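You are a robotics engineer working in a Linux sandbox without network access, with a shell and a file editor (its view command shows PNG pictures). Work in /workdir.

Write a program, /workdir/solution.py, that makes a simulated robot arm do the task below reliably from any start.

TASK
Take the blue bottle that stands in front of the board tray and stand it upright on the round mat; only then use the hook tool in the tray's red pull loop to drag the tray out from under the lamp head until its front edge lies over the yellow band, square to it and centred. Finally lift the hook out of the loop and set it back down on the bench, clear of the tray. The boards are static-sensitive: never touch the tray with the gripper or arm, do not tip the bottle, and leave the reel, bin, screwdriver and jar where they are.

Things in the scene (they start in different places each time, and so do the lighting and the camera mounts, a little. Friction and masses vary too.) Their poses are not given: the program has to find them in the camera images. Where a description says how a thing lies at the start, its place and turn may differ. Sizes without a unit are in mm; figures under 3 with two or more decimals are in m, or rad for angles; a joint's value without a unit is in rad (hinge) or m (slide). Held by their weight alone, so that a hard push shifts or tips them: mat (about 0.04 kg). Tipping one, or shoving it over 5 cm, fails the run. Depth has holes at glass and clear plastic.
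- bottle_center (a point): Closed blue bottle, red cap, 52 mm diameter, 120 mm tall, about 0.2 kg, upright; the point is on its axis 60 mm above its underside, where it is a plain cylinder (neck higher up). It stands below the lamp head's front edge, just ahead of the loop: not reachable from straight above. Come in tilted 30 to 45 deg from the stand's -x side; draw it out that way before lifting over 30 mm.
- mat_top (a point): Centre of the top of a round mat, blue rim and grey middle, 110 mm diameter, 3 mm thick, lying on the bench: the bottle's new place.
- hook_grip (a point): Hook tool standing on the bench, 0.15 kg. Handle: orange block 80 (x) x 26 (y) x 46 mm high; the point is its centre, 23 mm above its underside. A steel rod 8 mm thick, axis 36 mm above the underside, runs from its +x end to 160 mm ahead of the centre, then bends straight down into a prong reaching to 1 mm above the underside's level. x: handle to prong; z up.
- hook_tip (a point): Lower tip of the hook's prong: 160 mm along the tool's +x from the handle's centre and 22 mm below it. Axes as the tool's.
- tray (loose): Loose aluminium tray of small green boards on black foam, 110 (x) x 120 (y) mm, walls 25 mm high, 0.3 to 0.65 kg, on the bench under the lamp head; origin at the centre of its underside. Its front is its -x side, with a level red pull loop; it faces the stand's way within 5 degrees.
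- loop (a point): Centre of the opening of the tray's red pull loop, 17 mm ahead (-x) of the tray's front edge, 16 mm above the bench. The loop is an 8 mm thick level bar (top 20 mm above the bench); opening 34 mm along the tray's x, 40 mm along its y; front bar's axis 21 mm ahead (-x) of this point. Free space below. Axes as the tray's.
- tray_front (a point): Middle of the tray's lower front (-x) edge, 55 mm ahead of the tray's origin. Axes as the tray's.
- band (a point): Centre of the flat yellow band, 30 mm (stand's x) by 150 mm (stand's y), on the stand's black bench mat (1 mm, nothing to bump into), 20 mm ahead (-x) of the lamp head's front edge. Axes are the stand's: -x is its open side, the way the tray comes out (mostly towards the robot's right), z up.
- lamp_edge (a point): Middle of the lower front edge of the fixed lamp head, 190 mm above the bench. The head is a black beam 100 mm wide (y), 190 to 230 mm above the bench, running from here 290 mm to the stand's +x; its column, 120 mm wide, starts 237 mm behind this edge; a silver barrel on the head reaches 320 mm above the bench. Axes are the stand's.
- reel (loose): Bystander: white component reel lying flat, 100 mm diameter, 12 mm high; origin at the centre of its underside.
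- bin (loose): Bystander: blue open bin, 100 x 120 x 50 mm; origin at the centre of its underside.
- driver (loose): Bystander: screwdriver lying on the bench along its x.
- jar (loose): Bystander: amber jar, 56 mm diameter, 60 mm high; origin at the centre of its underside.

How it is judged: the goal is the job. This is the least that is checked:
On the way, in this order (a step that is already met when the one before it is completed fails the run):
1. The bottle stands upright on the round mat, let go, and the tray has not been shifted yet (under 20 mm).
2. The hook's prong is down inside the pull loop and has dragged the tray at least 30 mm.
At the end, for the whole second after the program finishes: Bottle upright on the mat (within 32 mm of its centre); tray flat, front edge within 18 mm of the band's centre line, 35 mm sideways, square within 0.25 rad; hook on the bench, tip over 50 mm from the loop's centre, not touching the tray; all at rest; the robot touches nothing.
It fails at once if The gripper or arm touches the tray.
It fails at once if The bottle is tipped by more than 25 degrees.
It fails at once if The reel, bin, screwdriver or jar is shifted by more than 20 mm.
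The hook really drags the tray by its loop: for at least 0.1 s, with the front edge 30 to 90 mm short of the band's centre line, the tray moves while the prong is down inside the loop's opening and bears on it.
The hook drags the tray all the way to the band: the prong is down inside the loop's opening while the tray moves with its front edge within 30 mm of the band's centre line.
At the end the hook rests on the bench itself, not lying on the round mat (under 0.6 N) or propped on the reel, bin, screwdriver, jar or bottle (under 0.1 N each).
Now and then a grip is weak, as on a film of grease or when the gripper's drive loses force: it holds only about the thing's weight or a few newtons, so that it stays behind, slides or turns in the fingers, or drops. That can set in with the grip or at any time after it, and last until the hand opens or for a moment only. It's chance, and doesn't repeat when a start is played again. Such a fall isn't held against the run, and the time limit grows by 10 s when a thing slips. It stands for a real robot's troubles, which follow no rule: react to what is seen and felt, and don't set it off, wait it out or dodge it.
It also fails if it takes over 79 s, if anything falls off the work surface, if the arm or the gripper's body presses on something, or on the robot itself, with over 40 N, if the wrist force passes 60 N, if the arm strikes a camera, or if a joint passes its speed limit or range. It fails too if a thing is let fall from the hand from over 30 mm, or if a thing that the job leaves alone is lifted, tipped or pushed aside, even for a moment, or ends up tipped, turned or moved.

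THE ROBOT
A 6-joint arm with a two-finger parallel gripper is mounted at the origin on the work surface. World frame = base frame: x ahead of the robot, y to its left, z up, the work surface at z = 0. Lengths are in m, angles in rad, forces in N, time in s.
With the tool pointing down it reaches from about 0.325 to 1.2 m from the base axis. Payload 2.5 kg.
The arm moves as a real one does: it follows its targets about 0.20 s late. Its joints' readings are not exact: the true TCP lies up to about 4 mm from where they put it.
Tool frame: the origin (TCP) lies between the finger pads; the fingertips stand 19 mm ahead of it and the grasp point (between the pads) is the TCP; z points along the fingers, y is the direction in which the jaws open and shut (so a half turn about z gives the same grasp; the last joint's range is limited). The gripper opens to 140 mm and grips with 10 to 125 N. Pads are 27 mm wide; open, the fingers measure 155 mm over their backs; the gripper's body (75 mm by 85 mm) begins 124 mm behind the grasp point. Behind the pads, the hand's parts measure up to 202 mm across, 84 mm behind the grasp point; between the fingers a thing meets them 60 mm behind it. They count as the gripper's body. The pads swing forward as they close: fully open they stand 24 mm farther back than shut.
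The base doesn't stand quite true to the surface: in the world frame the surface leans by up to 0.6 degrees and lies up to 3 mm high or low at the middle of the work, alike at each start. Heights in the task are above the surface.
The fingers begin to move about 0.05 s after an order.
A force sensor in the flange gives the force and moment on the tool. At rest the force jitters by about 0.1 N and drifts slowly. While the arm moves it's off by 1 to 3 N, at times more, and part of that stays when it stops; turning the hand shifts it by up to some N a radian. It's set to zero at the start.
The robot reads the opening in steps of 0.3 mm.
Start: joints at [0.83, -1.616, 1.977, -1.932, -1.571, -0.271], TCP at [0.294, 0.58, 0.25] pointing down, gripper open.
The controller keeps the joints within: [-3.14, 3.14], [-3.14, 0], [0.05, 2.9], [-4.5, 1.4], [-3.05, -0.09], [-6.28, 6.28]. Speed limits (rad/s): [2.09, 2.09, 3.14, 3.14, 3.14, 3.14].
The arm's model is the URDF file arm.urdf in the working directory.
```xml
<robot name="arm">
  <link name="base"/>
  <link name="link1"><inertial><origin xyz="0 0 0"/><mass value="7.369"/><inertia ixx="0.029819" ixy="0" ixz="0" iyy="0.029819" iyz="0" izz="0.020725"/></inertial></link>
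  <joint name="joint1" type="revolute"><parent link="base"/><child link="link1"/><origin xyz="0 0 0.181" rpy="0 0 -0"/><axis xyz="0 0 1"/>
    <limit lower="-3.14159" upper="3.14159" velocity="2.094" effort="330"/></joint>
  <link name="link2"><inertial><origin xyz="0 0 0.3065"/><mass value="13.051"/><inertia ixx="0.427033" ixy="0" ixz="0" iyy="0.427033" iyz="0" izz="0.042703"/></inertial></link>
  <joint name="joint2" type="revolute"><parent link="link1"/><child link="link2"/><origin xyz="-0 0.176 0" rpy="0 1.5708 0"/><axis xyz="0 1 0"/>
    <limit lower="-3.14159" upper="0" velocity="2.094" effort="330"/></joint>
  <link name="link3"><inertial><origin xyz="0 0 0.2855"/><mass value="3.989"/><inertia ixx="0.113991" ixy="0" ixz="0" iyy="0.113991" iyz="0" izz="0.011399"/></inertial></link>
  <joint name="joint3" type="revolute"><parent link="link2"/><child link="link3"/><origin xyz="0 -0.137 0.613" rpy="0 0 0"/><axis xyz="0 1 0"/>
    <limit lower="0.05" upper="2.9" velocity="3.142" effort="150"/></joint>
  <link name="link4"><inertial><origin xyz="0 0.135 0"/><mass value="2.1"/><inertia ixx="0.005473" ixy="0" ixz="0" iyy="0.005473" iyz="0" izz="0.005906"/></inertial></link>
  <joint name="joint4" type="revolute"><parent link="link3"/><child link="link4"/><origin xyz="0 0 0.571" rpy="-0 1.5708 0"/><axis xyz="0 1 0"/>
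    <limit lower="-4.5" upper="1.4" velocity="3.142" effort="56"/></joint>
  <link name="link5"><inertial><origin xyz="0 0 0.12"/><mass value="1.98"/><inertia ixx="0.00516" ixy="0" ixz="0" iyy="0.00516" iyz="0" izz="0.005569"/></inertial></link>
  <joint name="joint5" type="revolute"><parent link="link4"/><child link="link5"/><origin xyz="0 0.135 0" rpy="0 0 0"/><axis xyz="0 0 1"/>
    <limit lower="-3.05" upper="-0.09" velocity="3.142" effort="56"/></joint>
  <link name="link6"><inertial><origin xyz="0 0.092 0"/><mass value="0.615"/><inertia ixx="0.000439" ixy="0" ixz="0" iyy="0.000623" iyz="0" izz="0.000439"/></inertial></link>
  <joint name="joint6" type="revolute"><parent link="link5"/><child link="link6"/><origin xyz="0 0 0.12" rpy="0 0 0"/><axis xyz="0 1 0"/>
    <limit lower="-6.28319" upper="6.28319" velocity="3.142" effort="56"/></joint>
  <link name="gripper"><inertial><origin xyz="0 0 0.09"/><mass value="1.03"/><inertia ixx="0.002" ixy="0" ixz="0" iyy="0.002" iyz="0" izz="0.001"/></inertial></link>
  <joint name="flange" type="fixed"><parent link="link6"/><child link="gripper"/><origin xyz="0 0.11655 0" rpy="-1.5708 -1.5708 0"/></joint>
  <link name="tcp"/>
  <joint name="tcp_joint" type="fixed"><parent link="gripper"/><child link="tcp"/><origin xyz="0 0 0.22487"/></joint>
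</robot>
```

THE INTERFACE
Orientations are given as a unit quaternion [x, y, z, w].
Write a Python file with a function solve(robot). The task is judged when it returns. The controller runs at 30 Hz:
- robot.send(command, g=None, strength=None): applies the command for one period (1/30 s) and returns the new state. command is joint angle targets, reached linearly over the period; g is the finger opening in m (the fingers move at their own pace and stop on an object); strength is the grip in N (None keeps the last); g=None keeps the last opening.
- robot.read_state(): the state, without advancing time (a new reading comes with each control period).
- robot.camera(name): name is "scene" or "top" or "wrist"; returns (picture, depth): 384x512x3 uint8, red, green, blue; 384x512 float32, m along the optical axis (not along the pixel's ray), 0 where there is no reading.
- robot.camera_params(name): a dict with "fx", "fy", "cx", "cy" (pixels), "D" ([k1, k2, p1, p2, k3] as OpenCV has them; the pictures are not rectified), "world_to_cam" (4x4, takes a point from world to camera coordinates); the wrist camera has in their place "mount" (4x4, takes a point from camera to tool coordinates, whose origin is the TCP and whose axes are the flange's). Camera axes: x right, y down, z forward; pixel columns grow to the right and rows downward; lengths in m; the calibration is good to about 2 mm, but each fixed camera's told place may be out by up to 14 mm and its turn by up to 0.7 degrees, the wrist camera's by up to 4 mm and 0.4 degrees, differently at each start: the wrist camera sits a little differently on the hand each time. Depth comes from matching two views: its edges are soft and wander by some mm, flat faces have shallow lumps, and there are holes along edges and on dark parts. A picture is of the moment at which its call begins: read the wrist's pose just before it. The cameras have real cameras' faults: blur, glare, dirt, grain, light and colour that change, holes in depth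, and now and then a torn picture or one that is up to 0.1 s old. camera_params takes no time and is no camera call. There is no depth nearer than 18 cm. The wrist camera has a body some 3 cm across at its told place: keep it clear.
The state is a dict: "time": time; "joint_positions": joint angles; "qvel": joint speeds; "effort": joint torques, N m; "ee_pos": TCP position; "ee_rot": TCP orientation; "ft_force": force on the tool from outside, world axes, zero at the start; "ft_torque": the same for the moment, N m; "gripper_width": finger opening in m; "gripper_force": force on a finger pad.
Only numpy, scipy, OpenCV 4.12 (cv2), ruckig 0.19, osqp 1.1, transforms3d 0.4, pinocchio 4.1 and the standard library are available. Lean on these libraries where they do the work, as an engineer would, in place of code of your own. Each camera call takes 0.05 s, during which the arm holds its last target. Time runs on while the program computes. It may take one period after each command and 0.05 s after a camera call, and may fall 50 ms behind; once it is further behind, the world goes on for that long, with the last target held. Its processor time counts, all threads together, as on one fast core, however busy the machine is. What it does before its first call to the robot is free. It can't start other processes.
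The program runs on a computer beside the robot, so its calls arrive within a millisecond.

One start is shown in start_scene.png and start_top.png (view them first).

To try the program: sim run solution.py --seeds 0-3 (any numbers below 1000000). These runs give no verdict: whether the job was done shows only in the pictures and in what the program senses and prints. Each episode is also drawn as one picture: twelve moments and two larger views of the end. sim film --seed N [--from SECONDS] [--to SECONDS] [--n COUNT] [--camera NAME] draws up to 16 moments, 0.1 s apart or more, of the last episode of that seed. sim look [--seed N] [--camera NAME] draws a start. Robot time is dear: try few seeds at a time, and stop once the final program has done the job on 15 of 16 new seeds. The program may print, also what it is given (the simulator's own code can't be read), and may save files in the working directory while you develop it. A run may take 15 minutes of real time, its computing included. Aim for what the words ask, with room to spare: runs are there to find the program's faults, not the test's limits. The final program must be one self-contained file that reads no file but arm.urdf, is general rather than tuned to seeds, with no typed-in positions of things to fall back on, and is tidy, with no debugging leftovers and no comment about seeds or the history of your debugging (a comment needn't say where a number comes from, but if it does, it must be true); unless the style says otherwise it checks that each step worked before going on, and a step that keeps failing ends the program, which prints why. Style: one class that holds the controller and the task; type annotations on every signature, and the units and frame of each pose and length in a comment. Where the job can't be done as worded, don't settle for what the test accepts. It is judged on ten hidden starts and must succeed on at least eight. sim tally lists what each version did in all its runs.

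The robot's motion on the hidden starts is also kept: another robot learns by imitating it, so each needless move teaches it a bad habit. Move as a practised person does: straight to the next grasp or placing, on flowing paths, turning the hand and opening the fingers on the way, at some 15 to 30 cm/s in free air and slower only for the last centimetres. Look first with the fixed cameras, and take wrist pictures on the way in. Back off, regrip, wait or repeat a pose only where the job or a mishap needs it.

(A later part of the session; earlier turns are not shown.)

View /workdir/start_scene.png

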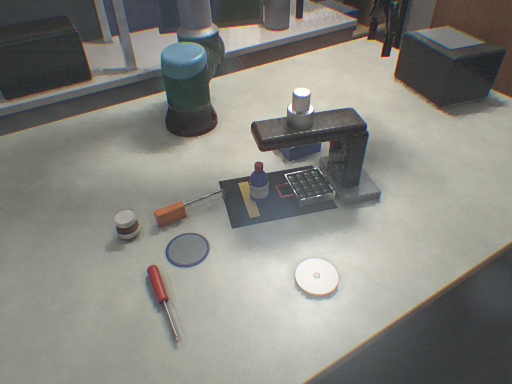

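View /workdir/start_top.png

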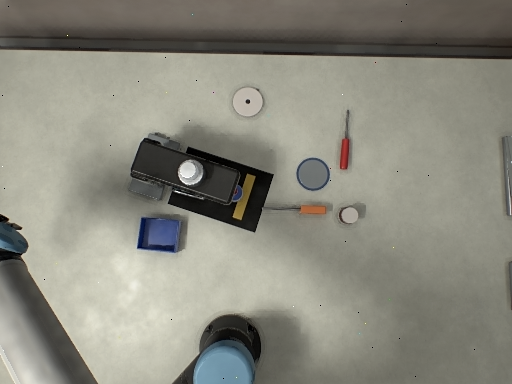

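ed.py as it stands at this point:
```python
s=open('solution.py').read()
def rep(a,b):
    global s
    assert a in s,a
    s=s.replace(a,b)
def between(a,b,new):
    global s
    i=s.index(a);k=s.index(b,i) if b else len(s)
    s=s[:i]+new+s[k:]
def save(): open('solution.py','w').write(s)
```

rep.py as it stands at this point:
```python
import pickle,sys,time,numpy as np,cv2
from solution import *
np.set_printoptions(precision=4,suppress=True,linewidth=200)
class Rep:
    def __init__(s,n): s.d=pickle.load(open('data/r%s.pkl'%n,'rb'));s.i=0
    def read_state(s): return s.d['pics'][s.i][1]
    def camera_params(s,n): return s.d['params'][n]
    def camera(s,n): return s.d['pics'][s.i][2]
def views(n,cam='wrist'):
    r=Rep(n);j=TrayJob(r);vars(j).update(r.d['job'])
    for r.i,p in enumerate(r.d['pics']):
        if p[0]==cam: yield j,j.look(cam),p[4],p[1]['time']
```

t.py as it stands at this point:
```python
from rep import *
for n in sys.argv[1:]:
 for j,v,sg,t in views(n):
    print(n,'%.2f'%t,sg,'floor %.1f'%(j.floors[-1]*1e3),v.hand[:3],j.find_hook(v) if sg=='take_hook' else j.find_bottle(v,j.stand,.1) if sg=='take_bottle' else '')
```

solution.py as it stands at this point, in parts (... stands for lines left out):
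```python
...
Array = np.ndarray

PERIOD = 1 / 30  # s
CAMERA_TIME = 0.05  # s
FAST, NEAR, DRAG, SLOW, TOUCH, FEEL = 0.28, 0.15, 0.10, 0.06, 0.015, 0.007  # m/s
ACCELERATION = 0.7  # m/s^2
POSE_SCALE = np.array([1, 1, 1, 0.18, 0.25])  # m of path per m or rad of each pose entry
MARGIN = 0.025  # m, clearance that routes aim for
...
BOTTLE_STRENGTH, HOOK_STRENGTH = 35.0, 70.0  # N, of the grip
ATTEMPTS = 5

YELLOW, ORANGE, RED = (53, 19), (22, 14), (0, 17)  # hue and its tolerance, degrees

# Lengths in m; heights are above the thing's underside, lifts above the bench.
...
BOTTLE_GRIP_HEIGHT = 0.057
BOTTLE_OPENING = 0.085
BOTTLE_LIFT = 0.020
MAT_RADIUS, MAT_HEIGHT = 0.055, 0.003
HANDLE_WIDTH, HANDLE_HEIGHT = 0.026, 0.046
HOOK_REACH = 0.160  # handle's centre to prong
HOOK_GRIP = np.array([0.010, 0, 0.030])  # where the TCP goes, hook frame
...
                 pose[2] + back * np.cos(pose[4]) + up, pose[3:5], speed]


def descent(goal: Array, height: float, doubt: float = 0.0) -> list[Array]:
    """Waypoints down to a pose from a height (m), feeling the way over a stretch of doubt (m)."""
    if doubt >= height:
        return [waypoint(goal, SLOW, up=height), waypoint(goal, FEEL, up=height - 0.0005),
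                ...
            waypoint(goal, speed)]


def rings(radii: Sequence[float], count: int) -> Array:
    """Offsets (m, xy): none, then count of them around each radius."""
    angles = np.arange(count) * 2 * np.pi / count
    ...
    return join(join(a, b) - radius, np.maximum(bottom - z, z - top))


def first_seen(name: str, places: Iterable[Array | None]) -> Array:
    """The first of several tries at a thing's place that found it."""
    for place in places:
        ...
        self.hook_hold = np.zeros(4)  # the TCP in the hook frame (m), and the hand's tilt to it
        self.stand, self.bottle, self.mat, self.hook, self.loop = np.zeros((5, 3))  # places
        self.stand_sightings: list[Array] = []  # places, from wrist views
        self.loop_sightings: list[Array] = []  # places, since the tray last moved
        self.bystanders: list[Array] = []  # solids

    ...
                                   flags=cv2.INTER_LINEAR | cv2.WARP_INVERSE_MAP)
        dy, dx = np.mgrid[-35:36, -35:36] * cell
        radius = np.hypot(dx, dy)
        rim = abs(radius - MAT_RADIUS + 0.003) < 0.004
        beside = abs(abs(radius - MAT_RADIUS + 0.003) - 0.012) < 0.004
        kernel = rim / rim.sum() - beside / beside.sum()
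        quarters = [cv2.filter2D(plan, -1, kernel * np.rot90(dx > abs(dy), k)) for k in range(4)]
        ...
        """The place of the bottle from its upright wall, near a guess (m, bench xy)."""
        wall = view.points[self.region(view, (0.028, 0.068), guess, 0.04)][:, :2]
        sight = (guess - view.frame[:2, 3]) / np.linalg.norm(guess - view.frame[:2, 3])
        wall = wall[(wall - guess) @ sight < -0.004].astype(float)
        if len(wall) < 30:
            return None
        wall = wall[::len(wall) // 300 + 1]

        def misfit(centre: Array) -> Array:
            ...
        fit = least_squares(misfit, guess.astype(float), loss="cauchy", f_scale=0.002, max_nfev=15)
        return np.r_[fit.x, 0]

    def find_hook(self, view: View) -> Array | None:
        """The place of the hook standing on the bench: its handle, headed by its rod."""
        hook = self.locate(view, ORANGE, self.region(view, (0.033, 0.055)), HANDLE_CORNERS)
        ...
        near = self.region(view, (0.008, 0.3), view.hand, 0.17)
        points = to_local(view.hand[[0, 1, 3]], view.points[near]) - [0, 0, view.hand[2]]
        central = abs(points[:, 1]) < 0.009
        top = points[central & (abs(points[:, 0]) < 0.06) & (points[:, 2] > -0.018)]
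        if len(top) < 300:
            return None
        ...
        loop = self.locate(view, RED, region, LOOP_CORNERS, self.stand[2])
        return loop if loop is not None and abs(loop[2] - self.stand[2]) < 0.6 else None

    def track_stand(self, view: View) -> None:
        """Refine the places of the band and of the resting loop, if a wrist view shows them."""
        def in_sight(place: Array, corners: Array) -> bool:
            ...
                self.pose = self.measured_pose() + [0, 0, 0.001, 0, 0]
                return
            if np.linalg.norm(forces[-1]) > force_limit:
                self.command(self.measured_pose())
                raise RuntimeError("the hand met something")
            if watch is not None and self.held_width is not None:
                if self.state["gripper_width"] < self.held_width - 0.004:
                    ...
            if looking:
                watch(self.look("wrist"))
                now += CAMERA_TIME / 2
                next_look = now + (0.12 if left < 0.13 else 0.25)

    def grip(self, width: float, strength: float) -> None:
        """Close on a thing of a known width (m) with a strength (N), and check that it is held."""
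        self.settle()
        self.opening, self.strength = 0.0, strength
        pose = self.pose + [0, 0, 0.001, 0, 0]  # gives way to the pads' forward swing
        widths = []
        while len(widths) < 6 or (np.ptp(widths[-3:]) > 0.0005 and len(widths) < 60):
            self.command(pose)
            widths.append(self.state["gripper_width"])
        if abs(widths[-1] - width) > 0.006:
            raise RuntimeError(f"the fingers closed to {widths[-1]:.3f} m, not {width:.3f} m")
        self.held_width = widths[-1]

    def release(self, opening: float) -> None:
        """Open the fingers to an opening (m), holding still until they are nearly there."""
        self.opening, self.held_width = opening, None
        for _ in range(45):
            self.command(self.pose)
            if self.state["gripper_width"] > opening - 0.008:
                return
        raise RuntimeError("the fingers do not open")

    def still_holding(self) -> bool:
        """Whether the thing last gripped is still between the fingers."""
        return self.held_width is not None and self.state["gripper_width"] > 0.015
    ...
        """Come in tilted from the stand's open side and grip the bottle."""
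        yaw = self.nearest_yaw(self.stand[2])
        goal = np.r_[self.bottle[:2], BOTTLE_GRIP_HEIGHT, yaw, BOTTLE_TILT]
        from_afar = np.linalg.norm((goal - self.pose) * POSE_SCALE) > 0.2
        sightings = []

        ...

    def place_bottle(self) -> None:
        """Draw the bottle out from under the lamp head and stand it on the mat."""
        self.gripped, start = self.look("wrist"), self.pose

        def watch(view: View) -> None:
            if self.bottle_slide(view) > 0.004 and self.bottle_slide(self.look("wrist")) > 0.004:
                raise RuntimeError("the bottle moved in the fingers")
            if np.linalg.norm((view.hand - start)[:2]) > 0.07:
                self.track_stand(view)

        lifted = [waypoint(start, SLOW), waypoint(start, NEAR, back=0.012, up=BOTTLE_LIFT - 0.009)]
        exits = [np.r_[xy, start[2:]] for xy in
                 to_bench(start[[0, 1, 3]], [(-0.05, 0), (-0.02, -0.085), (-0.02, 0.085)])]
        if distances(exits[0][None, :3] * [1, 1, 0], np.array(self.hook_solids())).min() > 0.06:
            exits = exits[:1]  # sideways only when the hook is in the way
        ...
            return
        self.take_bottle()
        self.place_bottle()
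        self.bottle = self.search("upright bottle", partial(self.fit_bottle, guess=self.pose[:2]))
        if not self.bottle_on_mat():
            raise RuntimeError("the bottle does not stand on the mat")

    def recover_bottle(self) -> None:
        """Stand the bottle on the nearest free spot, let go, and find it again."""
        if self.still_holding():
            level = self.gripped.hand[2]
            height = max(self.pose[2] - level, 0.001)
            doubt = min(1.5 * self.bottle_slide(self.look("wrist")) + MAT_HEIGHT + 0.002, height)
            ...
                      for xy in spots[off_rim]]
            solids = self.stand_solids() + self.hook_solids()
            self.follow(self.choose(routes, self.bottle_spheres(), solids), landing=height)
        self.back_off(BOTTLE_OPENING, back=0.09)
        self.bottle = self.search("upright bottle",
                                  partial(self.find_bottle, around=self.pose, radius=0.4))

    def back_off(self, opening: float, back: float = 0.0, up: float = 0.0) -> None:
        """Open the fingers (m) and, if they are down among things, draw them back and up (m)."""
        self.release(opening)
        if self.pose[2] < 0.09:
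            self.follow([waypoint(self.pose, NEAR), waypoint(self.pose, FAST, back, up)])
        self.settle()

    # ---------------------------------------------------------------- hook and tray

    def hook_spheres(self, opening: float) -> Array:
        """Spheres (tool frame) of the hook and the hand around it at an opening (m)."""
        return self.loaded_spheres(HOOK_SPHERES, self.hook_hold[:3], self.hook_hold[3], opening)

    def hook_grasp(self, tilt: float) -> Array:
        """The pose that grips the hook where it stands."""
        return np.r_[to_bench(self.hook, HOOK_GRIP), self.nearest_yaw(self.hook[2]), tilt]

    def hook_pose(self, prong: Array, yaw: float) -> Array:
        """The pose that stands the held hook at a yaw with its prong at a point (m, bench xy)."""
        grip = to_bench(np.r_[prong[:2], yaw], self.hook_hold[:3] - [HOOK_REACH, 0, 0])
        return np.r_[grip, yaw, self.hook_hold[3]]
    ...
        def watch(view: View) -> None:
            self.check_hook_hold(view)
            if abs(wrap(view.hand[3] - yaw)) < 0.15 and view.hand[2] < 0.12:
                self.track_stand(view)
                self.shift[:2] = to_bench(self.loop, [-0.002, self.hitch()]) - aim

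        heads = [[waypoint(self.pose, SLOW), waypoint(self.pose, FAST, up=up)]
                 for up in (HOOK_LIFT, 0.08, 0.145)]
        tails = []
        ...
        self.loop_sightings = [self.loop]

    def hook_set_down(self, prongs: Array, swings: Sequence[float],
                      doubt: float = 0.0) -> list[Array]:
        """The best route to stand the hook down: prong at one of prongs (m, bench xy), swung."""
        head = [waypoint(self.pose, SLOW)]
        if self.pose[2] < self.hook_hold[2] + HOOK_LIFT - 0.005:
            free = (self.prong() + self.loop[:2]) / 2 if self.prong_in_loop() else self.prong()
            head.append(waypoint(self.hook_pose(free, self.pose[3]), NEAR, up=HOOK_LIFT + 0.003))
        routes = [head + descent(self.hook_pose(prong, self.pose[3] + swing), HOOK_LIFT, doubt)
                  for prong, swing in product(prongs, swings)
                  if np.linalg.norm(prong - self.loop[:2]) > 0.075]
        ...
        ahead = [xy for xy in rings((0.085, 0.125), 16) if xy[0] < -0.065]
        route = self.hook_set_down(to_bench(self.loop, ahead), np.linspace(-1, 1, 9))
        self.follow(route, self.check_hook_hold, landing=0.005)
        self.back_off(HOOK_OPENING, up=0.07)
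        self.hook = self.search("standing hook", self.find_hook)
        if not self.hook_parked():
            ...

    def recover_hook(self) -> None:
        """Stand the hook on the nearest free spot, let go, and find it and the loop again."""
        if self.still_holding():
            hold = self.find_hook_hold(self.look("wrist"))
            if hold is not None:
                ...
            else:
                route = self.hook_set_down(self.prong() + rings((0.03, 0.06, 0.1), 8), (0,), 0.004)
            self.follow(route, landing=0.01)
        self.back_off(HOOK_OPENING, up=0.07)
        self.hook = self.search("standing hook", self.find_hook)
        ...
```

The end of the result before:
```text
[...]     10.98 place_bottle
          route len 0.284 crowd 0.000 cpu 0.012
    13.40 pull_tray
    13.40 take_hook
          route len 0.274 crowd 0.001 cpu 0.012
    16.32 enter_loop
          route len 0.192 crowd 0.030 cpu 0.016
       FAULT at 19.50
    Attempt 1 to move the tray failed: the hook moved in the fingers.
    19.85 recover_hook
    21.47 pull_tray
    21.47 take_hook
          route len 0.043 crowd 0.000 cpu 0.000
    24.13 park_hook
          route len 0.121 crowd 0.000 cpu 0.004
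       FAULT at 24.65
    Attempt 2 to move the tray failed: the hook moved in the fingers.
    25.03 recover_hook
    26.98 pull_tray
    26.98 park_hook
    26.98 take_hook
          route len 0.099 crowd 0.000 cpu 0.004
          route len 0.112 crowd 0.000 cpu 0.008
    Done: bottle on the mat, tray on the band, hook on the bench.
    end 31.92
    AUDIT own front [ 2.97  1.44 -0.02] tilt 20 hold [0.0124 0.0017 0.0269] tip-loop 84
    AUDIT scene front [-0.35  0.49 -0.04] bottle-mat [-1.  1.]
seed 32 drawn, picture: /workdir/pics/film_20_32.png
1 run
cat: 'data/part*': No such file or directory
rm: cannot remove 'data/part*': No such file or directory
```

```bash
cd /workdir; cp $(sim film --seed 2 --from 16.1 --to 17.6 --n 12 --camera wrist | grep -o '/workdir.*png') a.png; cp $(sim film --seed 2 --from 16.1 --to 17.6 --n 8 --camera scene | grep -o '/workdir.*png') b.png; python3 show.py 32 24 32
```

View /workdir/a.png

View /workdir/b.png

View /workdir/m1.png

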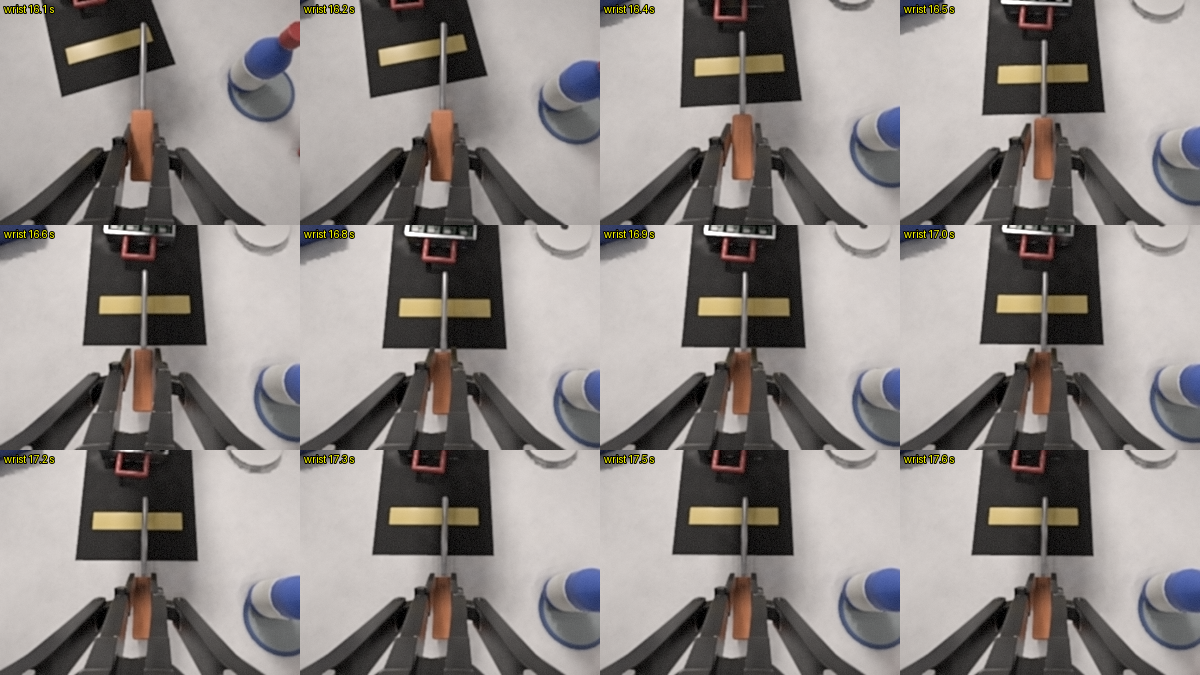

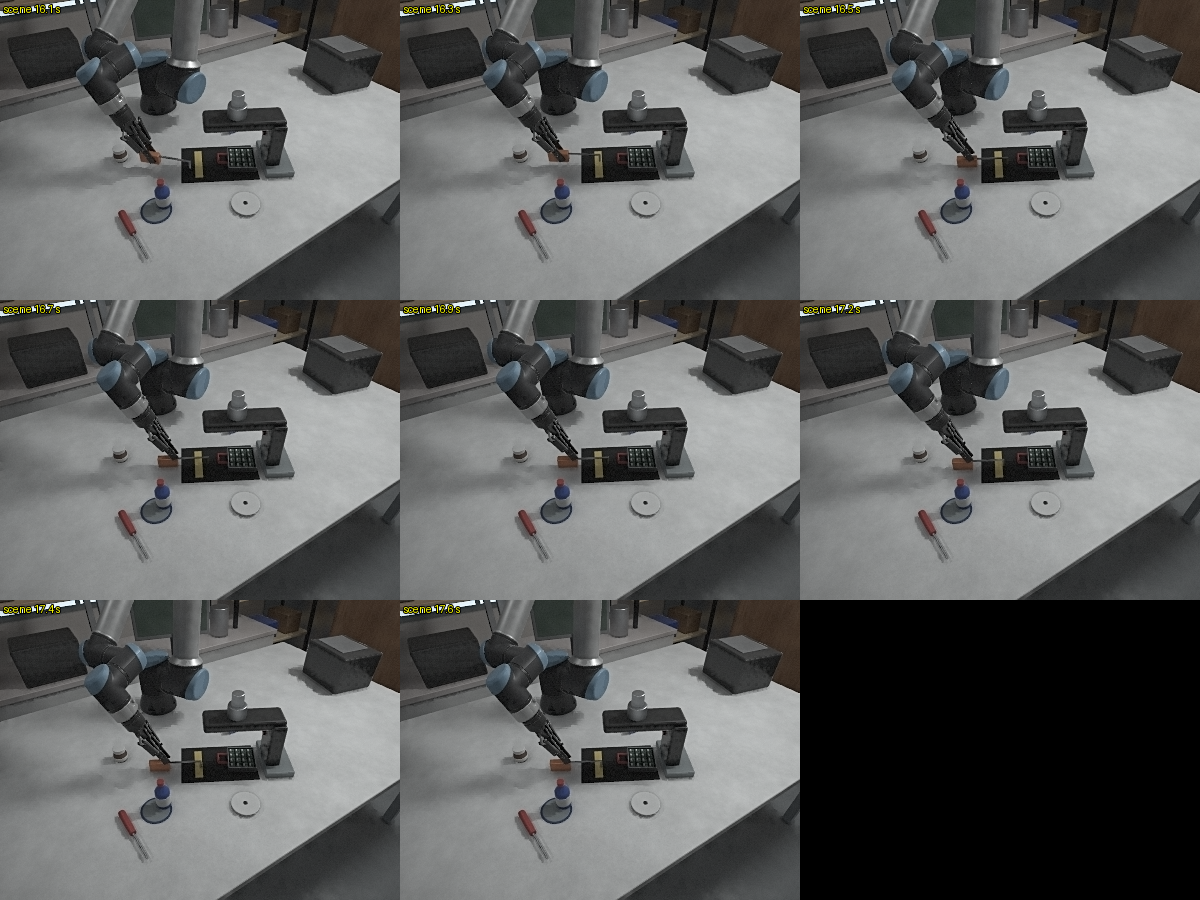

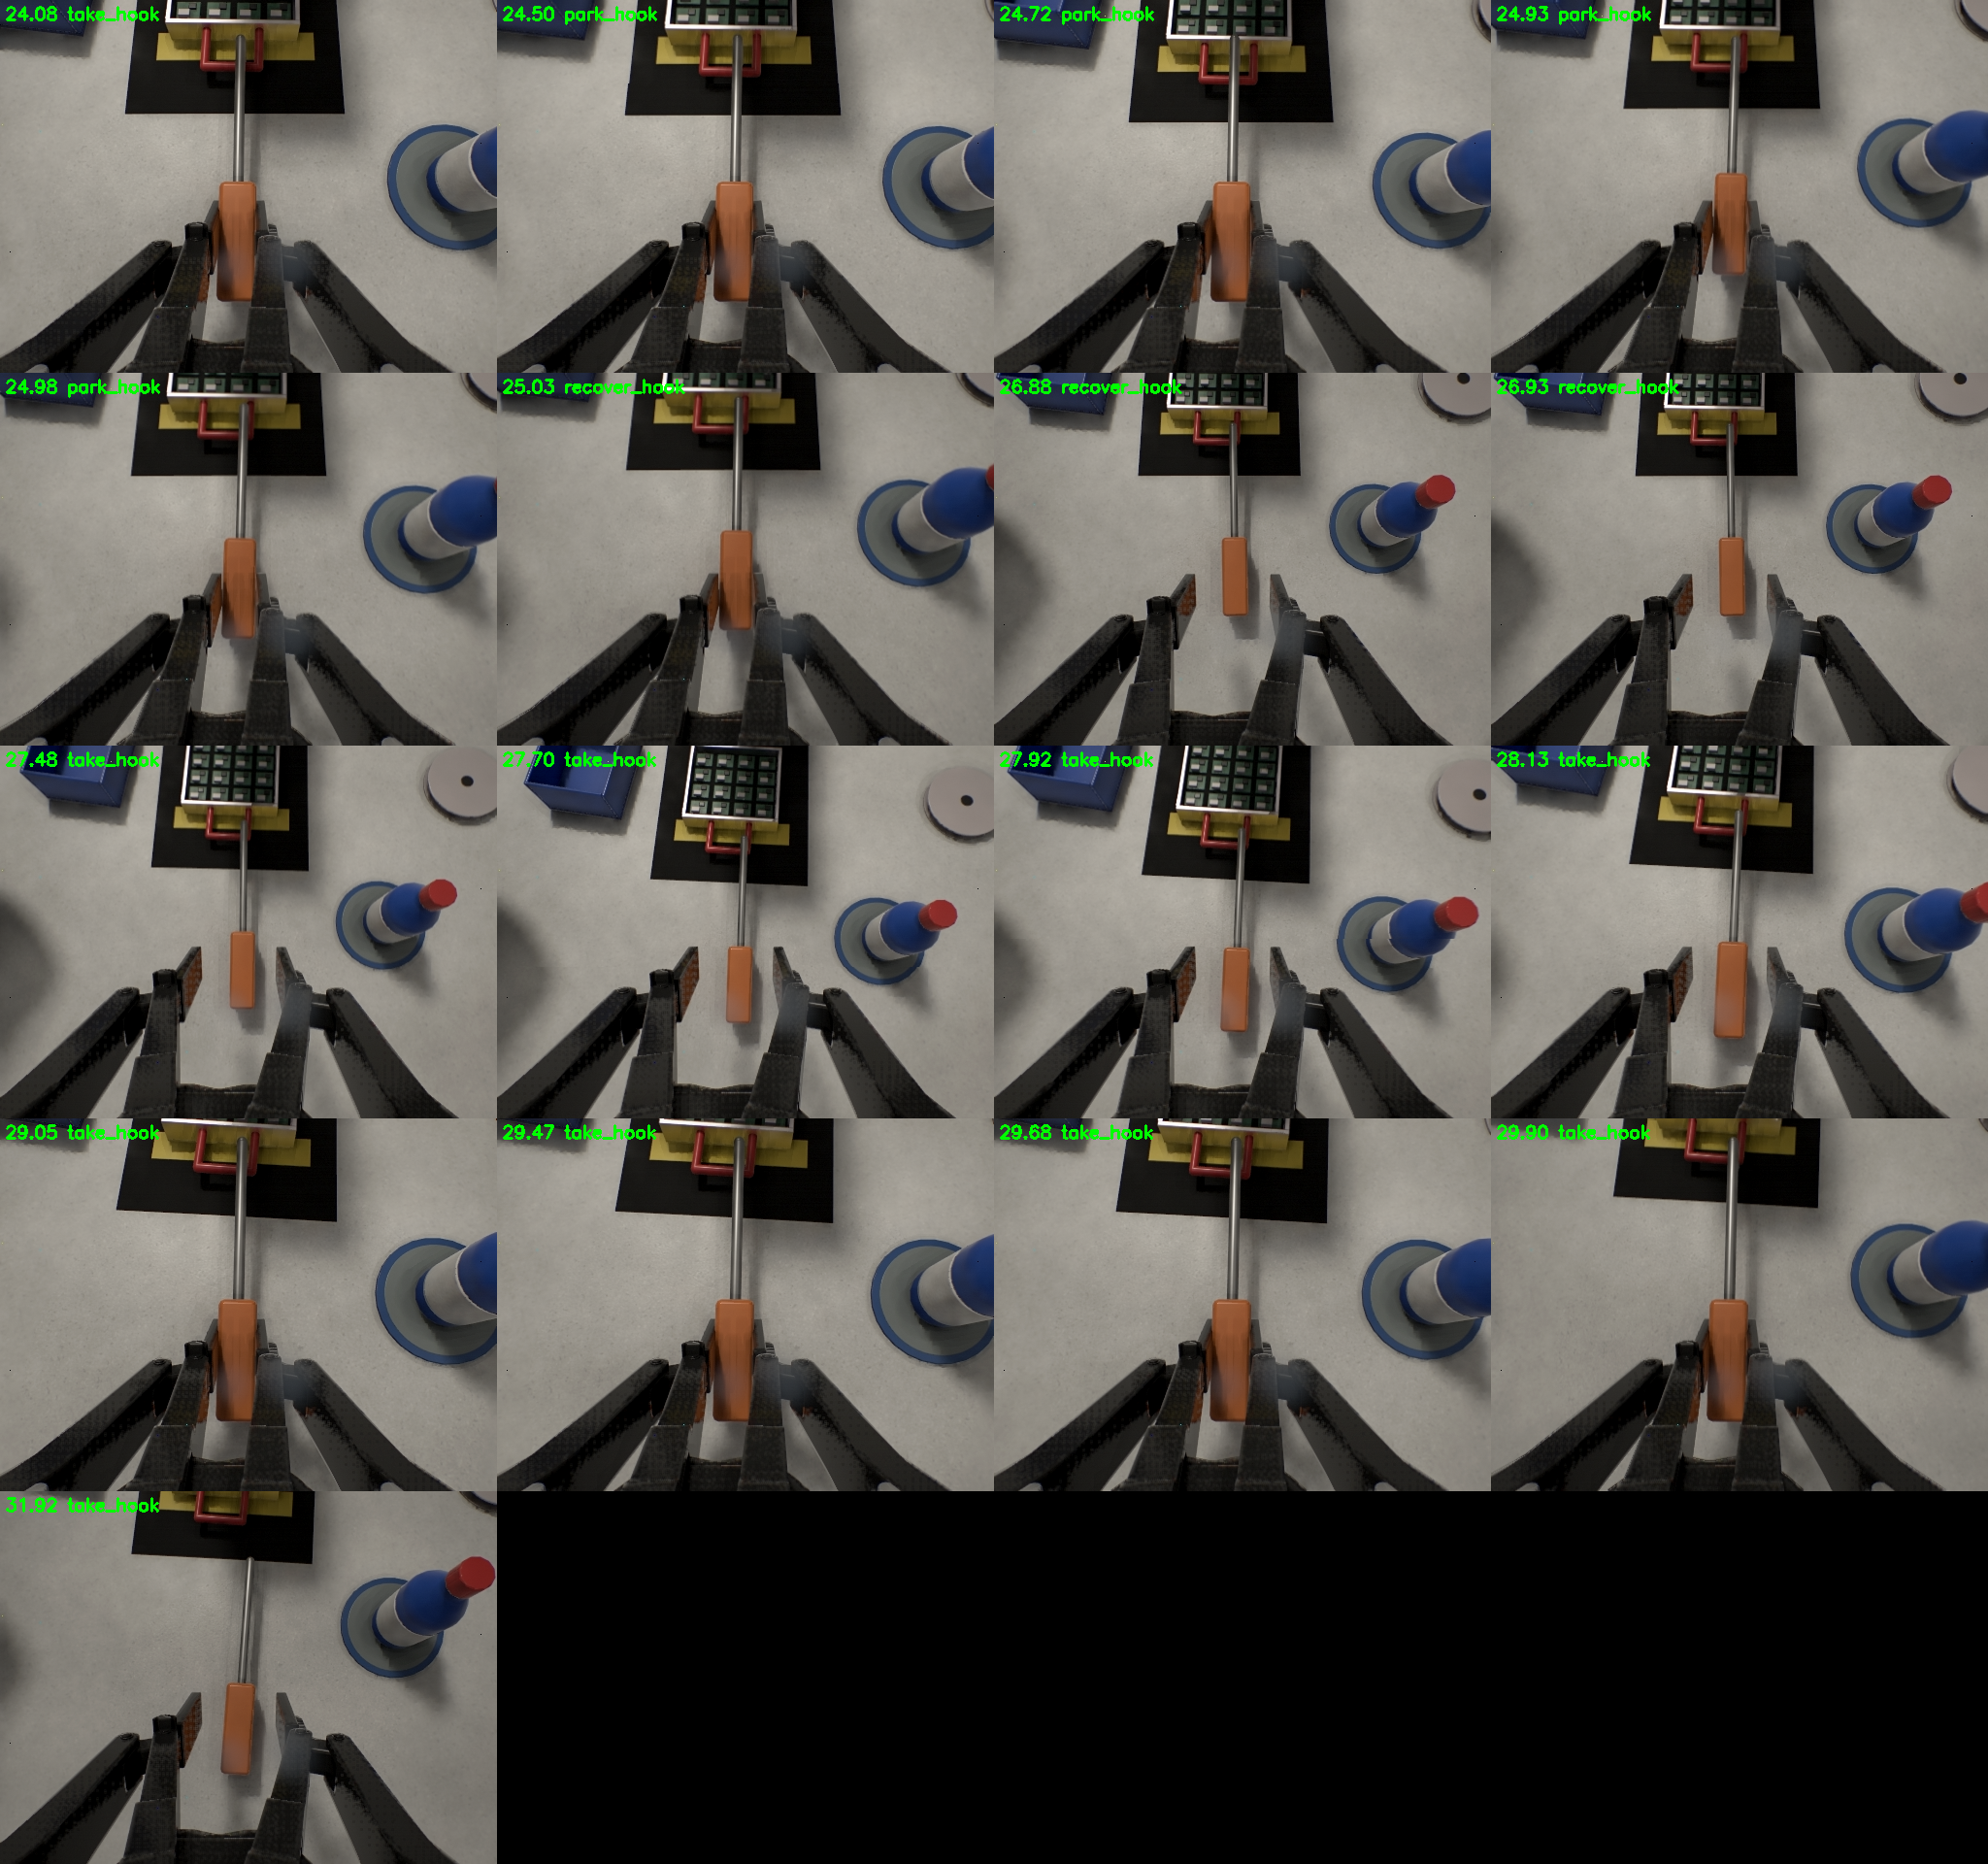

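```bash
cd /workdir; python3 - <<'E'
from ed import *
rep("0.015, 0.007  #","0.015, 0.010  #")
rep("CAMERA_TIME = 0.05  # s","CAMERA_TIME = 0.05  # s\nLOOK_GAP = 0.12  # s of motion between wrist views")
rep("now + (0.12 if left < 0.13 else 0.25)","now + LOOK_GAP")
rep("YELLOW, ORANGE, RED = (53, 19), (22, 14), (0, 17)  # hue and its tolerance, degrees","YELLOW, ORANGE, RED, BLUE = (53, 19), (22, 14), (0, 17), (222, 30)  # hue and tolerance, degrees")
between("def descent(","def rings(",'''def descent(goal: Array, height: float, by_feel: bool = False) -> list[Array]:
    """Waypoints down to a pose from a height (m); by feel if the load may land at any moment."""
    speed, stretch = (FEEL, min(0.9 * height, FEEL_HEIGHT)) if by_feel else (TOUCH, 0.002)
    return [waypoint(goal, NEAR, up=height), waypoint(goal, speed, up=stretch),
            waypoint(goal, speed)]


''')
rep("ACCELERATION = 0.7","FEEL_HEIGHT = 0.025  # m, from where a slipping load is lowered by feel\nACCELERATION = 0.7")
rep('''                self.command(self.measured_pose())
                raise''','''                give = 0.003 * forces[-1] / np.linalg.norm(forces[-1])
                self.command(self.measured_pose() + [*give, 0, 0])
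                raise''')
rep('''def first_seen(''','''def fit_circle(points: Array, radius: float, guess: Array) -> Array:
    """The place (yaw 0) of a circle of known radius (m) through most of the points (bench xy)."""
    points = points[::len(points) // 300 + 1].astype(float)

    def misfit(centre: Array) -> Array:
        return np.linalg.norm(points - centre, axis=1) - radius

    return np.r_[least_squares(misfit, guess, loss="cauchy", f_scale=0.002, max_nfev=15).x, 0]


def first_seen(''')
between('''        wall = wall[(wall - guess)''','''    def find_hook(''','''        wall = wall[(wall - guess) @ sight < -0.004]
        return fit_circle(wall, BOTTLE_RADIUS, guess) if len(wall) >= 30 else None

''')
rep('''    def track_stand(''','''    def track_mat(self, view: View) -> None:
        """Refine the mat's place, if a wrist view shows enough of its rim."""
        blue = (abs(view.hue - BLUE[0]) < BLUE[1]) & (view.chroma > 0.13)
        rim = view.points[blue & self.region(view, (-0.003, 0.007), self.mat, 0.115)][:, :2]
        if len(rim) < 150:
            return
        rim = rim[::len(rim) // 100]
        centres = self.mat[:2] + rings(np.arange(0.005, 0.055, 0.005), 32)
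        on_rim = abs(np.linalg.norm(rim - centres[:, None], axis=2) - MAT_RIM) < 0.005
        best = on_rim.sum(1).argmax()
        x, y = (rim[on_rim[best]] - centres[best]).T
        if on_rim[best].mean() > 0.6 and len(np.unique(np.arctan2(y, x) // 0.3)) >= 8:
            self.mat_sightings.append(fit_circle(rim[on_rim[best]], MAT_RIM, centres[best]))
            self.mat = np.median(self.mat_sightings[-3:], 0)

    def track_stand(''')
rep("MAT_RADIUS, MAT_HEIGHT = 0.055, 0.003","MAT_RADIUS, MAT_HEIGHT = 0.055, 0.003\nMAT_RIM = 0.052  # radius of the middle of the blue rim")
rep("radius - MAT_RADIUS + 0.003","radius - MAT_RIM")
rep('''        self.loop_sightings: list''','''        self.mat_sightings: list[Array] = []  # places, since the mat could last have moved
        self.loop_sightings: list''')
rep('''                self.track_stand(view)

        lifted''','''                self.track_stand(view)
            self.track_mat(view)
            self.shift[:2] = (self.mat - planned_mat)[:2]

        lifted''')
rep('''self.gripped, start = self.look("wrist"), self.pose''','''self.gripped, start, planned_mat = self.look("wrist"), self.pose, self.mat''')
rep('''        self.bottle = self.search("upright bottle", partial(self.fit_bottle, guess=self.pose[:2]))
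''','''        view = self.look("wrist")
        self.track_mat(view)
        self.track_stand(view)
        self.bottle = first_seen("upright bottle", [self.fit_bottle(view, self.pose[:2])])
''')
between('''        if self.still_holding():
            level =''','''    def back_off(''','''        self.settle()
        if self.still_holding():
            level = self.gripped.hand[2]
            height = self.pose[2] - level
            if height - self.bottle_slide(self.look("wrist")) > 0.006:
                spots = self.pose[:2] + rings((0.03, 0.06), 8)
                from_rim = abs(np.linalg.norm(spots - self.mat[:2], axis=1) - MAT_RADIUS)
                routes = [[waypoint(self.pose, SLOW)]
                          + descent(np.r_[xy, level, self.pose[3:]], height, by_feel=True)
                          for xy in spots[from_rim > BOTTLE_RADIUS]]
                solids = self.stand_solids() + self.hook_solids()
                self.follow(self.choose(routes, self.bottle_spheres(), solids), landing=height)
        self.back_off(BOTTLE_OPENING, back=0.09)
        self.mat_sightings.clear()
        self.track_mat(self.look("wrist"))
        self.bottle = self.search("upright bottle",
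                                  partial(self.find_bottle, around=self.pose, radius=0.3))

''')
rep("(points[:, 2] > -0.018)]","(points[:, 2] > -0.022)]")
rep("doubt: float = 0.0) -> list[Array]:\n        \"\"\"The best","by_feel: bool = False) -> list[Array]:\n        \"\"\"The best")
rep("HOOK_LIFT, doubt)","HOOK_LIFT, by_feel)")
between('''        if self.still_holding():
            hold = ''','''        self.back_off(HOOK_OPENING, up=0.07)
        self.hook = self.search("standing hook", self.find_hook)
        self.refind''','''        self.settle()
        hold = self.find_hook_hold(self.look("wrist")) if self.still_holding() else None
        height = 0.0 if hold is None else self.pose[2] - hold[2]
        if height > 0.004:
            tilts = np.linspace(np.clip(hold[3], HOOK_TILTS[-1], BOTTLE_TILT), self.pose[4], 4)
            levelling = (t for t in tilts if self.reachable(np.r_[self.pose[:4], t][None]))
            self.hook_hold = np.r_[hold[:3], next(levelling, self.pose[4])]
            if height < 0.015 or self.prong_in_loop():
                goal = self.hook_pose(self.prong(), self.pose[3])
                route = [waypoint(self.pose, SLOW)] + descent(goal, height, by_feel=True)[1:]
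            else:
                spots = self.prong() + rings((0.03, 0.06, 0.1), 8)
                route = self.hook_set_down(spots, (0,), by_feel=True)
            self.follow(route, landing=HOOK_LIFT)
''')
rep("        if self.pose[2] < 0.09:\n","        if self.pose[2] < 0.095 + back / 3:\n")
between("    def back_off(","    # ---------------------------------------------------------------- hook and",'')
rep('''    def still_holding(''','''    def back_off(self, opening: float, height: float, along_fingers: bool = False) -> None:
        """Open the fingers (m) and raise the TCP to a height (m), straight up or along them."""
        self.release(opening)
        rise = height - self.pose[2]
        if rise > 0.005:
            back, up = (rise / np.cos(self.pose[4]), 0) if along_fingers else (0, rise)
            self.follow([waypoint(self.pose, NEAR), waypoint(self.pose, FAST, back, up)])
        self.settle()

    def still_holding(''')
rep("self.back_off(BOTTLE_OPENING, back=0.09)","self.back_off(BOTTLE_OPENING, 0.13, along_fingers=True)")
rep("self.back_off(HOOK_OPENING, up=0.07)","self.back_off(HOOK_OPENING, 0.10)")
rep('''        from_afar = np.linalg.norm((goal - self.pose) * POSE_SCALE) > 0.2''','''        from_afar = np.linalg.norm((goal - self.pose) * POSE_SCALE) > 0.35''')
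save()
E
cat > t.py <<'E'
from rep import *
for n in sys.argv[1:]:
 for j,v,sg,t in views(n):
    if 'bottle' in sg:
        j.mat_sightings=[];m=j.mat;c=time.process_time();j.track_mat(v)
        if j.mat_sightings: print(n,'%.2f'%t,sg,(j.mat-m)[:2]*1e3,'%.0f'%(np.linalg.norm((v.hand[:2]-m[:2]))*1e3),'%.3f'%(time.process_time()-c))
        j.mat=m
E
python3 t.py 0 4 11 14 17 22 32
```

```text
0 6.97 place_bottle [ 9.7812 -0.395 ] 49 0.009
4 4.22 take_bottle [-1.225  0.437] 195 0.005
4 7.19 place_bottle [-1.63    2.9773] 61 0.005
4 8.14 place_bottle [-1.3454  2.5268] 0 0.005
11 7.12 place_bottle [-6.7965  5.5043] 40 0.008
11 7.94 place_bottle [-5.9877  4.0301] 0 0.009
14 8.00 place_bottle [-5.4894  0.2006] 34 0.009
14 8.82 place_bottle [-4.1307 -1.2839] 0 0.007
17 7.72 place_bottle [-2.3909 -1.5209] 63 0.008
17 8.68 place_bottle [-1.6319 -1.5392] 0 0.007
22 7.47 place_bottle [-1.5431  2.6968] 89 0.007
22 7.68 place_bottle [1.5801 4.8174] 41 0.007
22 8.50 place_bottle [0.7137 3.3375] 0 0.007
32 12.53 place_bottle [-2.9242  3.0486] 35 0.008
32 13.35 place_bottle [-3.2292  0.9994] 0 0.007
```

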